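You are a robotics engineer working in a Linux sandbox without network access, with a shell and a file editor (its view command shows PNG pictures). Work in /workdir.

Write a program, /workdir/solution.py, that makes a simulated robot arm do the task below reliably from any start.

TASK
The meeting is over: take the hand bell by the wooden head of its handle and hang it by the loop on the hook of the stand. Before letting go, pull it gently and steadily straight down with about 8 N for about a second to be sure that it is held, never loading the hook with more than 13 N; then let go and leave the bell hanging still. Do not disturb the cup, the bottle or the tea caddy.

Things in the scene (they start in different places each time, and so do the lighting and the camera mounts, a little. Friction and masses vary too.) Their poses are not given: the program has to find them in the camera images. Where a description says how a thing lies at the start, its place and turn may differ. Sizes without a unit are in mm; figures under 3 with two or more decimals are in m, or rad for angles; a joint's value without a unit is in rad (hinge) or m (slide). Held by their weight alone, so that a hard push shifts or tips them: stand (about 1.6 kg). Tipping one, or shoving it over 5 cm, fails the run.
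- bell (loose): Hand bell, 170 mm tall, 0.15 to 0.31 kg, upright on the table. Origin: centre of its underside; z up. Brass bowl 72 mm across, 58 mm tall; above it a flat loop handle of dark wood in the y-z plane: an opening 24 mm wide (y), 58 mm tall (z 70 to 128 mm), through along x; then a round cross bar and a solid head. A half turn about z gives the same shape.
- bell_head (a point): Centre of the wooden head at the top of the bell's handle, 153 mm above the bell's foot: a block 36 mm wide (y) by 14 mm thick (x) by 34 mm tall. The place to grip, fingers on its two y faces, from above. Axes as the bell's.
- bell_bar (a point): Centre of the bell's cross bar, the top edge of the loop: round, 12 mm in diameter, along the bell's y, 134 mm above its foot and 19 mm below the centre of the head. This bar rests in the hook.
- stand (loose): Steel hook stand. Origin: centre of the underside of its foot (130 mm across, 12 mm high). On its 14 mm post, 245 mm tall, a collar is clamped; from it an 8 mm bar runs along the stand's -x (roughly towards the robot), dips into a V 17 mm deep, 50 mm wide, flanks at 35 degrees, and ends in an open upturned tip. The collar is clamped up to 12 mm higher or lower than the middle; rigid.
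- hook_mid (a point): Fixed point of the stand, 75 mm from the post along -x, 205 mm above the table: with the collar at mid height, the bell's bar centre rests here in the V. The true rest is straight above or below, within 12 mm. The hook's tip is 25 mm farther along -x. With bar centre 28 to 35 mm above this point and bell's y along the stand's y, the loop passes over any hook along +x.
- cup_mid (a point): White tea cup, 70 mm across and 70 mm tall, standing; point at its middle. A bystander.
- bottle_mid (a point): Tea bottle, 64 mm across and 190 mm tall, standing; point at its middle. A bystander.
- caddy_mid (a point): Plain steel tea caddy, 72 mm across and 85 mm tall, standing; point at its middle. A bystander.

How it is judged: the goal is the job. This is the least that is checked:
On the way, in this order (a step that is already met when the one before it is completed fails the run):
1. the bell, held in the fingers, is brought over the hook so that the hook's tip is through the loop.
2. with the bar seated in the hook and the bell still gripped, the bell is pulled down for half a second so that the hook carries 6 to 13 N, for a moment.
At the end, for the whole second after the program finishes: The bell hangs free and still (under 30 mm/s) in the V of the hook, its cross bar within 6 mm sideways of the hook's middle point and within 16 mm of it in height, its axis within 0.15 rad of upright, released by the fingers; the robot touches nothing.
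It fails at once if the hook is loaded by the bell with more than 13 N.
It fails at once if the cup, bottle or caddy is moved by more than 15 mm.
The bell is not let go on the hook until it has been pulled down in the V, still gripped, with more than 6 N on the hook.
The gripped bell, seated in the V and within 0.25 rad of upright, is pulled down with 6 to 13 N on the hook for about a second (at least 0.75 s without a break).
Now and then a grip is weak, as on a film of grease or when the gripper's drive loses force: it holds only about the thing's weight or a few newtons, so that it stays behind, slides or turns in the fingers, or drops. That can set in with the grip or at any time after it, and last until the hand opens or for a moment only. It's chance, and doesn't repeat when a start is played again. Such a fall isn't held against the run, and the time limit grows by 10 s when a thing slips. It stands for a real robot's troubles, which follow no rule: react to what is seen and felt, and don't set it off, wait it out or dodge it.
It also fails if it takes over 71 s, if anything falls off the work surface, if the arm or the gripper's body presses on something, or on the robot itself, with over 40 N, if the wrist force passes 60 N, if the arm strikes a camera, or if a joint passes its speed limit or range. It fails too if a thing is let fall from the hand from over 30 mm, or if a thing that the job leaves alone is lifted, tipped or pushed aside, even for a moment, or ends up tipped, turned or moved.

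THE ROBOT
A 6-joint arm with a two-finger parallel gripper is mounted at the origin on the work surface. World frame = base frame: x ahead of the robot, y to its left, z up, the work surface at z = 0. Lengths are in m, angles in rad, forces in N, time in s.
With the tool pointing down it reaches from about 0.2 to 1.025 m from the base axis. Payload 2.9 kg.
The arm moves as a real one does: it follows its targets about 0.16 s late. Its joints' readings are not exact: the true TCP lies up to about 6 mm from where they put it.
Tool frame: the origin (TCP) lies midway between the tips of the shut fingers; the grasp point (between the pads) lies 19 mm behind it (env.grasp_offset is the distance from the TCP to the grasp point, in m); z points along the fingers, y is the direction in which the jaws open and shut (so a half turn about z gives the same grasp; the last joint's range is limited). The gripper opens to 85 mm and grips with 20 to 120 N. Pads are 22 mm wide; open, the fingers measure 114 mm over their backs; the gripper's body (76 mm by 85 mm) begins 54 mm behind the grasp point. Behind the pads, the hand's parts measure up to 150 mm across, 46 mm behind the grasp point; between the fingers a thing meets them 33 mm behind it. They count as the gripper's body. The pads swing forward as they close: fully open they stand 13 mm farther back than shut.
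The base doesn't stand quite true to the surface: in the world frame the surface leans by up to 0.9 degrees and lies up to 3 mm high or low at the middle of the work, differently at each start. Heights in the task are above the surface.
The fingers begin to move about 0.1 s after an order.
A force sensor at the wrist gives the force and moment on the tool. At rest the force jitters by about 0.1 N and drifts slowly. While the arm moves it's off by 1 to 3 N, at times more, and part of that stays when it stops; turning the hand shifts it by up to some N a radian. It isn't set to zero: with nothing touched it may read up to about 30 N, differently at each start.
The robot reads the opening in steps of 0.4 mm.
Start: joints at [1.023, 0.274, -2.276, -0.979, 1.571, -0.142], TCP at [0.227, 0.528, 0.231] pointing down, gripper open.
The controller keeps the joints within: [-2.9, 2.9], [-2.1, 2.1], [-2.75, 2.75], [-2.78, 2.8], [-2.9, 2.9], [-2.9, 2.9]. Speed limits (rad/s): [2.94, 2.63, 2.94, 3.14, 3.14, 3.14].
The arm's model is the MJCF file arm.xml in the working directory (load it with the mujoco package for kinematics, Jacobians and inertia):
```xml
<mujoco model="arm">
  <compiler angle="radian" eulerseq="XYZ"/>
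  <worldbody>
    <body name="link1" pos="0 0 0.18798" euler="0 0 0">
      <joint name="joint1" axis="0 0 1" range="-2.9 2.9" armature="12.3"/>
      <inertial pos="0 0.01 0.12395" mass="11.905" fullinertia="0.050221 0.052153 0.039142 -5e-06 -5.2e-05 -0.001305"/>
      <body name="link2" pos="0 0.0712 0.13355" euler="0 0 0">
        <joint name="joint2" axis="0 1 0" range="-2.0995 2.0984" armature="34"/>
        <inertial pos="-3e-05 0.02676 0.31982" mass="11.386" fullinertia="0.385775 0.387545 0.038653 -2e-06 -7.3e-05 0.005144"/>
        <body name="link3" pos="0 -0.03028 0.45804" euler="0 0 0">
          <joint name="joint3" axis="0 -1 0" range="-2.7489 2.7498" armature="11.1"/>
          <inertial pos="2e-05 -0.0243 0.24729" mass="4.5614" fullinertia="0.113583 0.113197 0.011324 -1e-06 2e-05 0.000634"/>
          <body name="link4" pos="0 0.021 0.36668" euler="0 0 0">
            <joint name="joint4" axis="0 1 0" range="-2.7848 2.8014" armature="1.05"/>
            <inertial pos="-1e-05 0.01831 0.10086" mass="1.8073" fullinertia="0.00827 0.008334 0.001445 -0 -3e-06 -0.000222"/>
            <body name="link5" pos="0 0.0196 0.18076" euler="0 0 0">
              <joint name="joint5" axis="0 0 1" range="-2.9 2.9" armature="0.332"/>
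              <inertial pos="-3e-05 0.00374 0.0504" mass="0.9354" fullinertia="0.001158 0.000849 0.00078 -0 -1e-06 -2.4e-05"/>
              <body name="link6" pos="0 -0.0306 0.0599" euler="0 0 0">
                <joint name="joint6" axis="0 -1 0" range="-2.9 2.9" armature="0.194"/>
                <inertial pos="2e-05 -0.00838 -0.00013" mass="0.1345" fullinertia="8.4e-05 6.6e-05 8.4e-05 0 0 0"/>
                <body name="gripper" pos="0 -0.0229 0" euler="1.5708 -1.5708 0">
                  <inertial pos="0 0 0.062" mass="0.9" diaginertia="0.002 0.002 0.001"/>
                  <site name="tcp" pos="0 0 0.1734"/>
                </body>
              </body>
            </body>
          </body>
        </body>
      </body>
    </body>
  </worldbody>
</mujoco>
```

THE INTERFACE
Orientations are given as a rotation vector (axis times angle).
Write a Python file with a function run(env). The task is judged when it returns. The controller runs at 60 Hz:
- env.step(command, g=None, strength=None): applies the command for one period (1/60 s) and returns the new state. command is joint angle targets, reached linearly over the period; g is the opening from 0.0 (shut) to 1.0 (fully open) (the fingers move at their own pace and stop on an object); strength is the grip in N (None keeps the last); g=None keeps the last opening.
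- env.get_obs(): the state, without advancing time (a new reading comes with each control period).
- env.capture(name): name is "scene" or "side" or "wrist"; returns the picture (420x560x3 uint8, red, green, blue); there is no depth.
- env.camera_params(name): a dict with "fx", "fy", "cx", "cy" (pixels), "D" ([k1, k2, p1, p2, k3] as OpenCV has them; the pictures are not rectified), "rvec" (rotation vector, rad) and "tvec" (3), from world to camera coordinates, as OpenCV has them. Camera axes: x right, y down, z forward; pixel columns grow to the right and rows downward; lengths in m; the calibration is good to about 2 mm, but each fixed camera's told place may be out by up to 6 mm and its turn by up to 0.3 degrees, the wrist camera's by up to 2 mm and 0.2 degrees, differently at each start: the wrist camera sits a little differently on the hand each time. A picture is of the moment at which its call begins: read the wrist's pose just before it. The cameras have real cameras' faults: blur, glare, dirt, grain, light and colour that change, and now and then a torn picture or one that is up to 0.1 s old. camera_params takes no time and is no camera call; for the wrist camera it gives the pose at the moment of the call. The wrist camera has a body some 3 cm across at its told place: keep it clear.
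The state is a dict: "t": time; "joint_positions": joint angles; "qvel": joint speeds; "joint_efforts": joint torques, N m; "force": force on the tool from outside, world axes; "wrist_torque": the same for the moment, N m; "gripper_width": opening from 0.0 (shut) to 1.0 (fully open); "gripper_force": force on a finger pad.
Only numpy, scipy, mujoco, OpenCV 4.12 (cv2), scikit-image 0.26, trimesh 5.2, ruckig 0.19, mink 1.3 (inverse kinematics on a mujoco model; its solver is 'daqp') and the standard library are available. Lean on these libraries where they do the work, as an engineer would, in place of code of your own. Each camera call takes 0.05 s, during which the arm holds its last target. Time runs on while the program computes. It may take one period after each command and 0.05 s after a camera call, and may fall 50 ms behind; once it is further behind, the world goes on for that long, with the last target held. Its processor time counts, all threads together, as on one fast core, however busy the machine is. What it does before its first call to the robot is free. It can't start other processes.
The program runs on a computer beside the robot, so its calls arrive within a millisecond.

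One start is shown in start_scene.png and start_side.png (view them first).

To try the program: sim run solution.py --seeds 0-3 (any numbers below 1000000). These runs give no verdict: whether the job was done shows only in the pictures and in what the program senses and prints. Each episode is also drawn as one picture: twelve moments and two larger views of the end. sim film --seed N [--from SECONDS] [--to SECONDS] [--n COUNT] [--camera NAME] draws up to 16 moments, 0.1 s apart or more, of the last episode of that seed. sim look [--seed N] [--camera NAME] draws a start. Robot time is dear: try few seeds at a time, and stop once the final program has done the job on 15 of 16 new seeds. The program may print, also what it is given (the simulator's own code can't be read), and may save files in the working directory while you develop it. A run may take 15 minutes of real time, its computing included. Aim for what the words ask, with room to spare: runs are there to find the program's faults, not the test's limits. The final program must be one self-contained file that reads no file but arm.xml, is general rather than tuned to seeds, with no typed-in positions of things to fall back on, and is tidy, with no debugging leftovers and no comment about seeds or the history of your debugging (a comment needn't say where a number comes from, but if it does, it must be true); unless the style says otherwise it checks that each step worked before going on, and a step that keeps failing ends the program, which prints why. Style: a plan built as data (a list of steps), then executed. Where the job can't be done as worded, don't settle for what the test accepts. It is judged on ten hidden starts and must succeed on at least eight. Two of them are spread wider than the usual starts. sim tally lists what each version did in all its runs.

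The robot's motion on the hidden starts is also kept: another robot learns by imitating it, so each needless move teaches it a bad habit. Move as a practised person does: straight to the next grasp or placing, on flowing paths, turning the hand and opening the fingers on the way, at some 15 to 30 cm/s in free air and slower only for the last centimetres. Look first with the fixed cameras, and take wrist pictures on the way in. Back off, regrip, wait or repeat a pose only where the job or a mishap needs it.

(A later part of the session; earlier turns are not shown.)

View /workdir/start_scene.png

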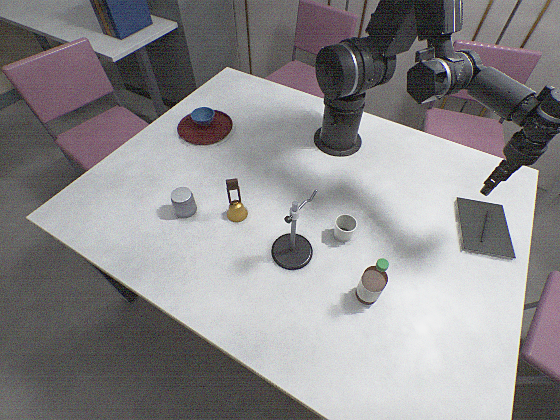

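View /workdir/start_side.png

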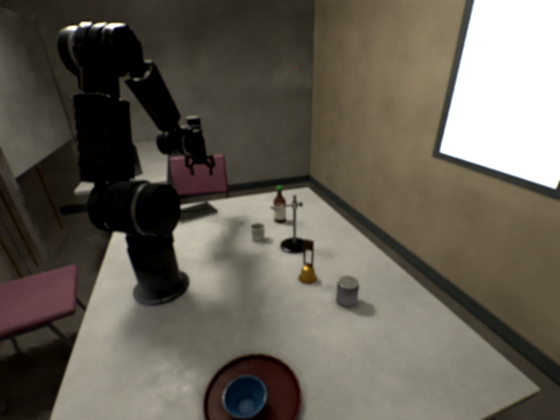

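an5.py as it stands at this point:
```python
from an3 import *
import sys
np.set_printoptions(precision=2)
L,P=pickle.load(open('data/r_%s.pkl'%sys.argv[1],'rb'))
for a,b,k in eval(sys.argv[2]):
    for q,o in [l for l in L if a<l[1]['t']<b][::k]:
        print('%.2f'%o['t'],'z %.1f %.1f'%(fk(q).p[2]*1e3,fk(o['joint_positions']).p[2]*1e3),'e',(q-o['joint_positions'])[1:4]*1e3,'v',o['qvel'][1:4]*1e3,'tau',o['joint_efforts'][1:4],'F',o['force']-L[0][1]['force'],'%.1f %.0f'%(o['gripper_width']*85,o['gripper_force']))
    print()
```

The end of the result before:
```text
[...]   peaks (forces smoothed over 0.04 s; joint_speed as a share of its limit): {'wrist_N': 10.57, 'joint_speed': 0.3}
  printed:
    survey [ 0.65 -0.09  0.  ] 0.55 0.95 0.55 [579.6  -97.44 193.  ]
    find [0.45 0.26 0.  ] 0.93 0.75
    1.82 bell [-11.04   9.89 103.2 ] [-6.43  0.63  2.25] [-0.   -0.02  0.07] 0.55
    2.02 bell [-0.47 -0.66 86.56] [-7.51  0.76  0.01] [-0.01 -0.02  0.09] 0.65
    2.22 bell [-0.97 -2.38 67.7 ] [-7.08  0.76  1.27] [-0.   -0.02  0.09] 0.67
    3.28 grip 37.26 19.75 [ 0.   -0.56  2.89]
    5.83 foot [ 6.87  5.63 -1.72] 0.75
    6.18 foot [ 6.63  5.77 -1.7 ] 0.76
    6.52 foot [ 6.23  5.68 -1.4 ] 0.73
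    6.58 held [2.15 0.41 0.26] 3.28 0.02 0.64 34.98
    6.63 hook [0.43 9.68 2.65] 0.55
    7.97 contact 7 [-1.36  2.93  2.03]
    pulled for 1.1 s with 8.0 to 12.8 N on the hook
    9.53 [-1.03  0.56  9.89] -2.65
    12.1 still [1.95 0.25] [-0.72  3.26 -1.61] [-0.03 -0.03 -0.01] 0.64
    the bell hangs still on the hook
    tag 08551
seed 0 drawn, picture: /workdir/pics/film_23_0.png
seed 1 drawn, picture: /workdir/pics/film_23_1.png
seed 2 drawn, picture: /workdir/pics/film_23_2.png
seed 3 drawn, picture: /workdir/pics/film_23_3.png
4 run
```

```bash
cd /workdir; python an5.py 68339 "[(3.2,4.4,3)]"; python an5.py 86313 "[(8.2,9.5,2)]"; python - <<'E'
import pickle,numpy as np
np.set_printoptions(precision=2,suppress=True)
L,P=pickle.load(open('/workdir/data/r_77265.pkl','rb'))
for q,o in [l for l in L if 11<l[1]['t']<13.6][::5]: print(round(o['t'],2),round(q[0]*1e3,1),(q-o['joint_positions'])[[0,2,4,5]]*1e3,o['qvel'][[0,2,4,5]]*1e3,o['joint_efforts'][[0,2,4,5]])
E
sim film --seed 0 --from 3.2 --to 5.4 --n 12 --camera wrist
```

```text
3.22 z 138.8 142.5 e [  8.7   -1.47 -11.48] v [ 123.93  -20.94 -112.59] tau [-35.91   1.57 -12.48] F [-0.38 -0.38 -0.07] 62.0 0
3.27 z 138.8 139.8 e [ 3.64 -0.62 -6.99] v [ 76.75 -13.25 -71.9 ] tau [-40.02   2.25 -12.64] F [-0.16  0.05 -0.19] 62.0 0
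3.32 z 138.8 138.5 e [ 0.94 -0.15 -4.13] v [ 34.62  -4.75 -44.35] tau [-35.04   2.07 -12.75] F [-0.18 -0.29 -0.48] 62.0 0
3.37 z 138.8 138.3 e [ 0.03 -0.01 -2.37] v [  4.32   0.62 -26.9 ] tau [-25.42   1.26 -12.71] F [-0.41 -0.19 -0.32] 56.3 0
3.42 z 138.8 138.5 e [ 0.02 -0.01 -1.22] v [ -0.4   -1.11 -17.34] tau [-23.44   1.17 -12.49] F [-0.52  0.02  0.02] 49.0 0
3.47 z 138.8 138.8 e [ 0.05 -0.05 -0.42] v [  0.72  -0.82 -13.58] tau [-24.22   1.12 -12.12] F [ 0.67 -0.31  1.2 ] 41.4 1
3.52 z 138.8 138.9 e [ 0.03 -0.06  0.07] v [-1.45  0.11 -3.67] tau [-24.65   1.07 -11.92] F [-0.19 -0.07  2.3 ] 38.4 20
3.57 z 139.0 138.9 e [-0.4   0.    0.54] v [ 0.45  0.44 -3.77] tau [-24.88   1.03 -11.99] F [ 0.07 -0.4   3.02] 38.0 21
3.62 z 145.9 138.9 e [-11.07   3.57   8.06] v [-0.22 -0.24 -1.07] tau [-43.18   1.84 -10.66] F [ 0.15 -0.53  4.38] 38.0 26
3.67 z 149.2 139.0 e [-13.4    9.16  10.85] v [ 0.22 -0.35 -1.09] tau [-88.45  11.31  -6.28] F [ 0.55 -0.85  6.48] 37.6 31
3.72 z 151.7 139.0 e [-18.86   9.95  17.18] v [-1.16 -1.22  1.69] tau [-120.22   22.81   -1.48] F [ 0.77 -0.93  8.13] 37.6 36
3.77 z 156.0 139.2 e [-27.26  11.66  26.96] v [-34.74   1.29  68.25] tau [-143.99   32.39    2.44] F [-0.06  0.17 -2.55] 37.3 42
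3.82 z 162.0 139.8 e [-37.04  14.05  35.8 ] v [-91.62   6.64 176.19] tau [-166.66   43.56    0.83] F [-0.26 -0.07 -3.63] 36.9 47
3.87 z 169.8 142.2 e [-46.99  16.28  45.52] v [-168.77   42.68  227.35] tau [-178.75   47.33    0.19] F [-0.5   0.03 -4.3 ] 36.9 52
3.92 z 179.3 147.4 e [-56.3   18.02  57.34] v [-250.6    78.36  287.06] tau [-182.2    46.46    0.94] F [-0.36  0.1  -4.5 ] 36.5 57
3.97 z 190.3 155.2 e [-64.3   19.73  69.94] v [-322.94   99.63  354.33] tau [-170.14   41.75    1.35] F [-0.39  0.1  -3.76] 36.5 60
4.02 z 202.2 164.5 e [-70.42  22.17  81.68] v [-375.29  105.51  429.23] tau [-160.46   40.36    2.13] F [-0.3   0.86 -2.69] 36.5 60
4.07 z 214.4 174.6 e [-74.07  25.46  90.4 ] v [-416.16  114.33  507.82] tau [-153.69   42.46    2.07] F [-0.43  0.03 -2.26] 36.5 57
4.12 z 226.1 185.3 e [-74.71  28.71  95.07] v [-443.05  129.64  559.98] tau [-144.68   45.2     1.71] F [ 0.   -0.47 -2.45] 37.3 28
4.17 z 236.9 196.8 e [-71.96  30.8   95.22] v [-456.61  151.13  583.56] tau [-131.02   45.99    1.71] F [-0.27 -0.94 -1.2 ] 37.6 14
4.22 z 246.0 208.8 e [-66.26  29.78  90.23] v [-449.93  171.56  582.87] tau [-114.31   43.8     1.65] F [-0.04 -0.78 -0.16] 35.7 7
4.27 z 253.4 220.8 e [-59.25  24.67  80.26] v [-423.98  173.24  548.88] tau [-99.13  39.36   0.92] F [-0.03 -0.5   0.43] 30.8 0
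4.32 z 254.6 232.2 e [-52.48   6.68  66.83] v [-384.57  149.34  483.58] tau [-89.52  30.39   0.42] F [-0.1   0.46  0.47] 22.8 0
4.37 z 254.6 241.8 e [-34.43   0.98  44.86] v [-337.09   73.37  388.31] tau [-73.18  20.3   -0.31] F [-0.49  0.6   0.59] 14.8 0

8.22 z 237.7 237.8 e [18.62 22.06 -2.71] v [125.64 174.4   48.33] tau [10.97 39.65 -1.21] F [-0.62 -0.35 -3.02] 35.0 61
8.25 z 236.4 237.8 e [18.51 17.13 -7.  ] v [123.44 163.17   3.3 ] tau [10.21 37.05 -2.05] F [-0.46  0.02 -3.14] 35.0 61
8.28 z 230.9 237.8 e [ 18.64   2.35 -11.89] v [123.4  142.73  -0.04] tau [10.42 30.16 -4.28] F [-0.11 -0.28 -2.37] 35.0 61
8.32 z 229.1 237.2 e [ 18.7   -3.23 -17.61] v [120.2   95.69  -0.5 ] tau [11.41 20.38 -8.58] F [ 0.69 -0.19 -1.87] 35.0 61
8.35 z 227.3 235.9 e [ 18.81  -7.29 -23.55] v [119.58  33.98  -4.92] tau [ 12.42  18.25 -14.59] F [ 0.68 -0.14 -1.92] 35.0 61
8.38 z 225.5 234.0 e [ 18.83  -9.3  -27.93] v [120.68  -3.65 -88.61] tau [ 12.26  17.55 -16.32] F [-0.95 -0.32 -3.65] 35.0 61
8.42 z 223.7 232.7 e [ 18.9  -11.17 -29.69] v [ 122.44   -0.21 -156.34] tau [ 11.35   9.48 -15.63] F [-0.22 -0.52 -3.11] 35.0 61
8.45 z 221.9 231.7 e [ 18.98 -13.01 -29.84] v [ 123.35    1.37 -183.21] tau [ 10.92   0.46 -14.38] F [ 0.04 -0.63 -3.04] 35.0 61
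8.48 z 220.1 230.7 e [ 19.03 -14.55 -29.56] v [ 122.8   -18.48 -187.88] tau [ 11.02  -4.96 -13.59] F [ 0.51 -0.53 -2.38] 35.0 61
8.52 z 218.4 229.3 e [ 18.98 -15.24 -29.12] v [ 123.03  -43.51 -182.6 ] tau [ 11.25  -6.33 -13.45] F [ 0.16 -0.49 -2.16] 35.0 61
8.55 z 216.9 227.5 e [ 18.48 -14.78 -28.17] v [ 123.1   -67.93 -177.77] tau [ 10.96  -4.85 -13.58] F [ 0.39 -0.03 -2.62] 35.0 61
8.58 z 215.8 225.3 e [ 16.96 -13.32 -25.96] v [ 122.62  -83.74 -174.03] tau [  9.03  -1.7  -13.65] F [ 0.09 -0.48 -3.12] 35.0 61
8.62 z 215.1 223.0 e [ 14.38 -10.97 -22.38] v [ 119.25  -88.31 -164.32] tau [  4.59   2.01 -13.56] F [-0.33 -0.41 -3.33] 35.0 61
8.65 z 214.8 220.7 e [ 11.26  -8.38 -18.19] v [ 110.9   -82.9  -146.32] tau [ -2.     5.43 -13.38] F [-0.11 -0.38 -3.02] 35.0 61
8.68 z 214.7 218.6 e [  8.15  -5.89 -14.21] v [  96.89  -69.36 -120.8 ] tau [ -8.75   7.87 -13.31] F [-0.27 -0.01 -3.23] 35.0 61
8.72 z 214.6 216.9 e [  5.5   -4.   -11.05] v [ 78.13 -53.44 -94.81] tau [-13.46   9.   -13.37] F [-0.28 -0.22 -3.79] 35.0 61
8.75 z 214.4 215.6 e [ 3.51 -2.69 -8.61] v [ 58.75 -35.62 -74.77] tau [-14.95   8.84 -13.48] F [-0.18 -0.19 -3.73] 35.0 61
8.78 z 214.3 214.9 e [ 2.28 -1.97 -6.6 ] v [ 38.38 -16.58 -76.59] tau [-12.62   6.85 -12.43] F [ 1.31 -1.09  1.55] 35.0 61
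8.82 z 214.2 214.8 e [ 1.61 -1.8  -4.71] v [ 21.09  -3.46 -57.11] tau [ -7.84   3.81 -11.58] F [ 1.24 -1.28  0.73] 35.0 61
8.85 z 214.0 214.8 e [ 1.42 -1.9  -3.8 ] v [ 10.17  -0.44 -28.07] tau [ -3.08   2.01 -12.22] F [ 0.68 -0.72 -0.65] 35.0 61
8.88 z 213.9 214.8 e [ 1.5  -2.01 -3.53] v [  3.57  -0.37 -17.85] tau [  0.96   0.73 -12.93] F [ 0.24 -0.58 -1.53] 35.0 61
8.92 z 213.8 214.9 e [ 1.74 -2.11 -3.42] v [  1.68  -0.59 -16.75] tau [  3.93  -0.57 -13.34] F [-0.08 -0.41 -2.36] 35.0 61
8.95 z 213.6 215.0 e [ 1.98 -2.21 -3.24] v [  2.73  -4.72 -20.58] tau [  5.79  -0.79 -13.46] F [ 0.02 -0.18 -2.62] 35.0 61
8.98 z 213.5 214.9 e [ 2.17 -2.01 -2.95] v [  4.35 -12.43 -20.6 ] tau [  6.86   0.6  -13.34] F [-0.04 -0.22 -2.5 ] 35.0 61
9.02 z 213.4 214.8 e [ 2.31 -1.66 -2.7 ] v [  6.66 -13.38 -24.45] tau [  7.32   1.78 -13.09] F [ 0.55 -0.26 -1.71] 35.0 61
9.05 z 213.2 214.7 e [ 2.37 -1.37 -2.27] v [  8.36 -11.59 -25.7 ] tau [  7.58   2.13 -12.53] F [ 1.37 -0.33 -0.4 ] 35.0 61
9.08 z 213.1 214.5 e [ 2.41 -1.17 -1.92] v [  9.51  -7.09 -22.76] tau [  7.84   1.78 -12.05] F [ 1.38 -0.11  0.89] 35.0 61
9.12 z 213.0 214.4 e [ 2.38 -1.03 -1.63] v [ 10.97  -4.   -20.22] tau [  8.06   1.05 -11.78] F [ 1.46 -0.53  2.03] 35.0 61
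9.15 z 212.8 214.3 e [ 2.3  -1.12 -1.51] v [ 11.28  -1.87 -16.46] tau [  8.24   0.19 -11.61] F [ 1.68 -1.1   2.54] 35.0 61
9.18 z 212.7 214.2 e [ 2.26 -1.22 -1.44] v [ 12.02   0.25 -14.  ] tau [  8.38  -0.64 -11.42] F [ 1.81 -1.12  3.2 ] 35.0 62
9.22 z 212.6 214.1 e [ 2.19 -1.28 -1.35] v [ 10.6   -0.63 -15.83] tau [  8.55  -1.33 -11.2 ] F [ 1.97 -1.19  3.84] 35.0 62
9.25 z 212.4 214.0 e [ 2.18 -1.42 -1.29] v [ 11.31  -1.54 -17.6 ] tau [  8.85  -1.89 -10.94] F [ 1.81 -1.21  5.22] 35.0 62
9.28 z 212.4 213.9 e [ 1.93 -1.41 -0.96] v [ 11.05  -2.97 -16.31] tau [  9.2   -2.25 -10.67] F [ 1.44 -1.41  6.78] 35.0 62
9.32 z 212.4 213.7 e [ 1.57 -1.31 -0.41] v [ 10.45  -2.38 -15.98] tau [  9.    -2.3  -10.37] F [ 0.98 -1.41  8.13] 35.0 62
9.35 z 212.4 213.7 e [ 1.3  -1.23  0.07] v [  7.55  -1.84 -13.93] tau [  8.87  -2.37 -10.13] F [ 0.76 -1.35  9.16] 35.0 62
9.38 z 212.4 213.6 e [ 1.06 -1.14  0.33] v [  5.82  -1.08 -10.68] tau [  8.99  -2.49 -10.02] F [ 0.08 -1.49 10.01] 35.0 62
9.42 z 212.4 213.6 e [ 0.89 -1.11  0.47] v [ 3.64 -1.55 -6.77] tau [  9.42  -2.59 -10.02] F [-0.41 -1.46 10.46] 35.0 62
9.45 z 212.5 213.5 e [ 0.79 -1.08  0.57] v [ 2.49 -1.09 -5.98] tau [  9.96  -2.6  -10.07] F [-0.67 -1.38 10.62] 35.0 62
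9.48 z 212.5 213.5 e [ 0.75 -1.08  0.56] v [ 0.86 -1.55 -4.59] tau [ 10.45  -2.54 -10.15] F [-0.91 -1.39 10.68] 35.0 62

11.02 59.4 [ 7.57 21.38 -0.88  5.41] [ 41.47 119.43   0.3   37.62] [16.28 43.86 -0.91  1.87]
11.15 61.8 [ 4.66 14.95 -0.86  3.4 ] [ 36.56 134.29  -0.49  28.69] [14.56 36.81 -1.18  1.84]
11.23 64.3 [ 4.53 16.79 -0.88  3.89] [27.06 97.34 -0.6  22.15] [15.93 37.6  -1.36  1.88]
11.32 66.6 [ 4.6  20.13 -0.89  4.17] [ 28.1  106.62  -1.34  26.03] [16.34 43.75 -1.52  1.87]
11.4 69.0 [ 4.48 21.83 -0.87  4.23] [ 30.06 132.49  -0.09  27.47] [16.07 43.72 -1.69  1.88]
11.53 71.2 [ 3.22 15.77 -0.89  3.27] [ 21.32 111.74  -0.71  19.28] [15.45 34.7  -1.97  1.86]
11.62 73.4 [ 3.6  19.42 -0.87 -5.6 ] [ 21.94 101.2    1.67  22.6 ] [16.5  41.97 -2.12  1.87]
11.7 74.3 [  2.6   23.39  -0.89 -17.75] [ 22.36 128.91   1.23  -0.83] [15.48 45.11 -2.29  0.54]
11.78 64.9 [ -8.08  26.67  -0.9  -42.96] [  -0.84  158.49   -0.38 -133.45] [ 5.23 44.47 -2.46 -2.95]
11.87 66.8 [ -6.21  29.04  -0.9  -49.06] [  -0.6   181.11    0.5  -288.31] [-19.86  43.72  -2.64  -2.07]
11.95 75.2 [  2.49  30.07  -0.84 -37.63] [  -0.09  194.98   -2.77 -285.77] [-0.54 42.25 -2.79 -1.99]
12.03 78.3 [ 5.5  30.65  0.41 -9.05] [   0.58  198.27    0.6  -145.  ] [14.87 41.99 -2.1  -1.5 ]
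12.12 81.5 [ 8.07 31.11  0.37 -0.45] [ 20.63 203.61   0.11 -20.58] [20.6  42.05 -2.03 -1.79]
12.2 84.6 [ 8.51 31.46  0.41  3.18] [ 40.28 204.36   0.09   0.55] [18.32 42.09 -1.95 -1.63]
12.28 87.3 [ 7.38 29.11  0.38  5.81] [ 46.78 204.25  -0.94   0.11] [16.44 41.3  -1.87 -0.76]
12.37 88.4 [ 4.89 13.93  0.36  7.02] [ 41.55 177.44  -0.09  -0.1 ] [14.63 34.42 -1.8   0.53]
12.45 88.6 [ 2.26 -5.88  0.38  7.12] [25.03 57.72 -0.49  1.02] [13.65 16.32 -1.72  1.84]
12.53 88.6 [  0.79 -10.75   0.39   5.01] [10.73 -0.91 -0.04 47.06] [14.03  7.66 -1.65  1.79]
12.62 88.6 [  0.26 -13.84   0.39   3.18] [  2.61 -31.17   1.19  11.32] [15.06 -5.75 -1.57  1.88]
12.7 88.6 [  0.15 -11.53   0.42   2.11] [ -0.82 -76.93  -0.64  10.87] [15.64 -0.94 -1.49  1.84]
12.78 88.6 [ 0.17 -5.77  0.42  1.44] [  0.16 -66.43  -0.59   5.73] [15.83  6.68 -1.42  1.85]
12.87 88.6 [ 0.16 -2.16  0.38  0.98] [  0.39 -25.64  -0.54   4.28] [15.91  7.71 -1.35  1.86]
12.95 88.6 [ 0.1  -1.64  0.35  0.69] [ 0.12 -0.46 -0.66  3.8 ] [15.67  2.34 -1.27  1.85]
13.03 88.6 [ 0.03 -1.87  0.36  0.45] [ 0.19 -0.94  0.56  1.74] [15.66 -0.46 -1.19  1.85]
13.12 88.6 [ 0.05 -1.79  0.38  0.33] [  0.41 -12.92   0.63   1.18] [15.68  0.54 -1.12  1.85]
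13.2 88.6 [ 0.01 -0.98  0.41  0.23] [-0.46 -8.4   0.54  1.6 ] [15.76  2.1  -1.04  1.87]
13.28 88.6 [ 0.01 -0.95  0.39  0.16] [-0.83  0.07  1.46  0.79] [15.8   0.04 -0.98  1.86]
13.37 88.6 [-0.03 -1.17  0.38  0.12] [ 0.14 -0.31  0.57  0.48] [15.81 -1.89 -0.89  1.86]
13.45 88.6 [ 0.02 -1.51  0.38  0.08] [-1.13  1.65  0.26  0.39] [15.83 -4.08 -0.82  1.86]
13.53 88.6 [ 0.02 -1.52  0.36  0.07] [ 0.22  0.53  1.16 -0.11] [15.82 -4.9  -0.82  1.86]
picture: /workdir/pics/part_0_0.png
```

View /workdir/pics/part_0_0.png

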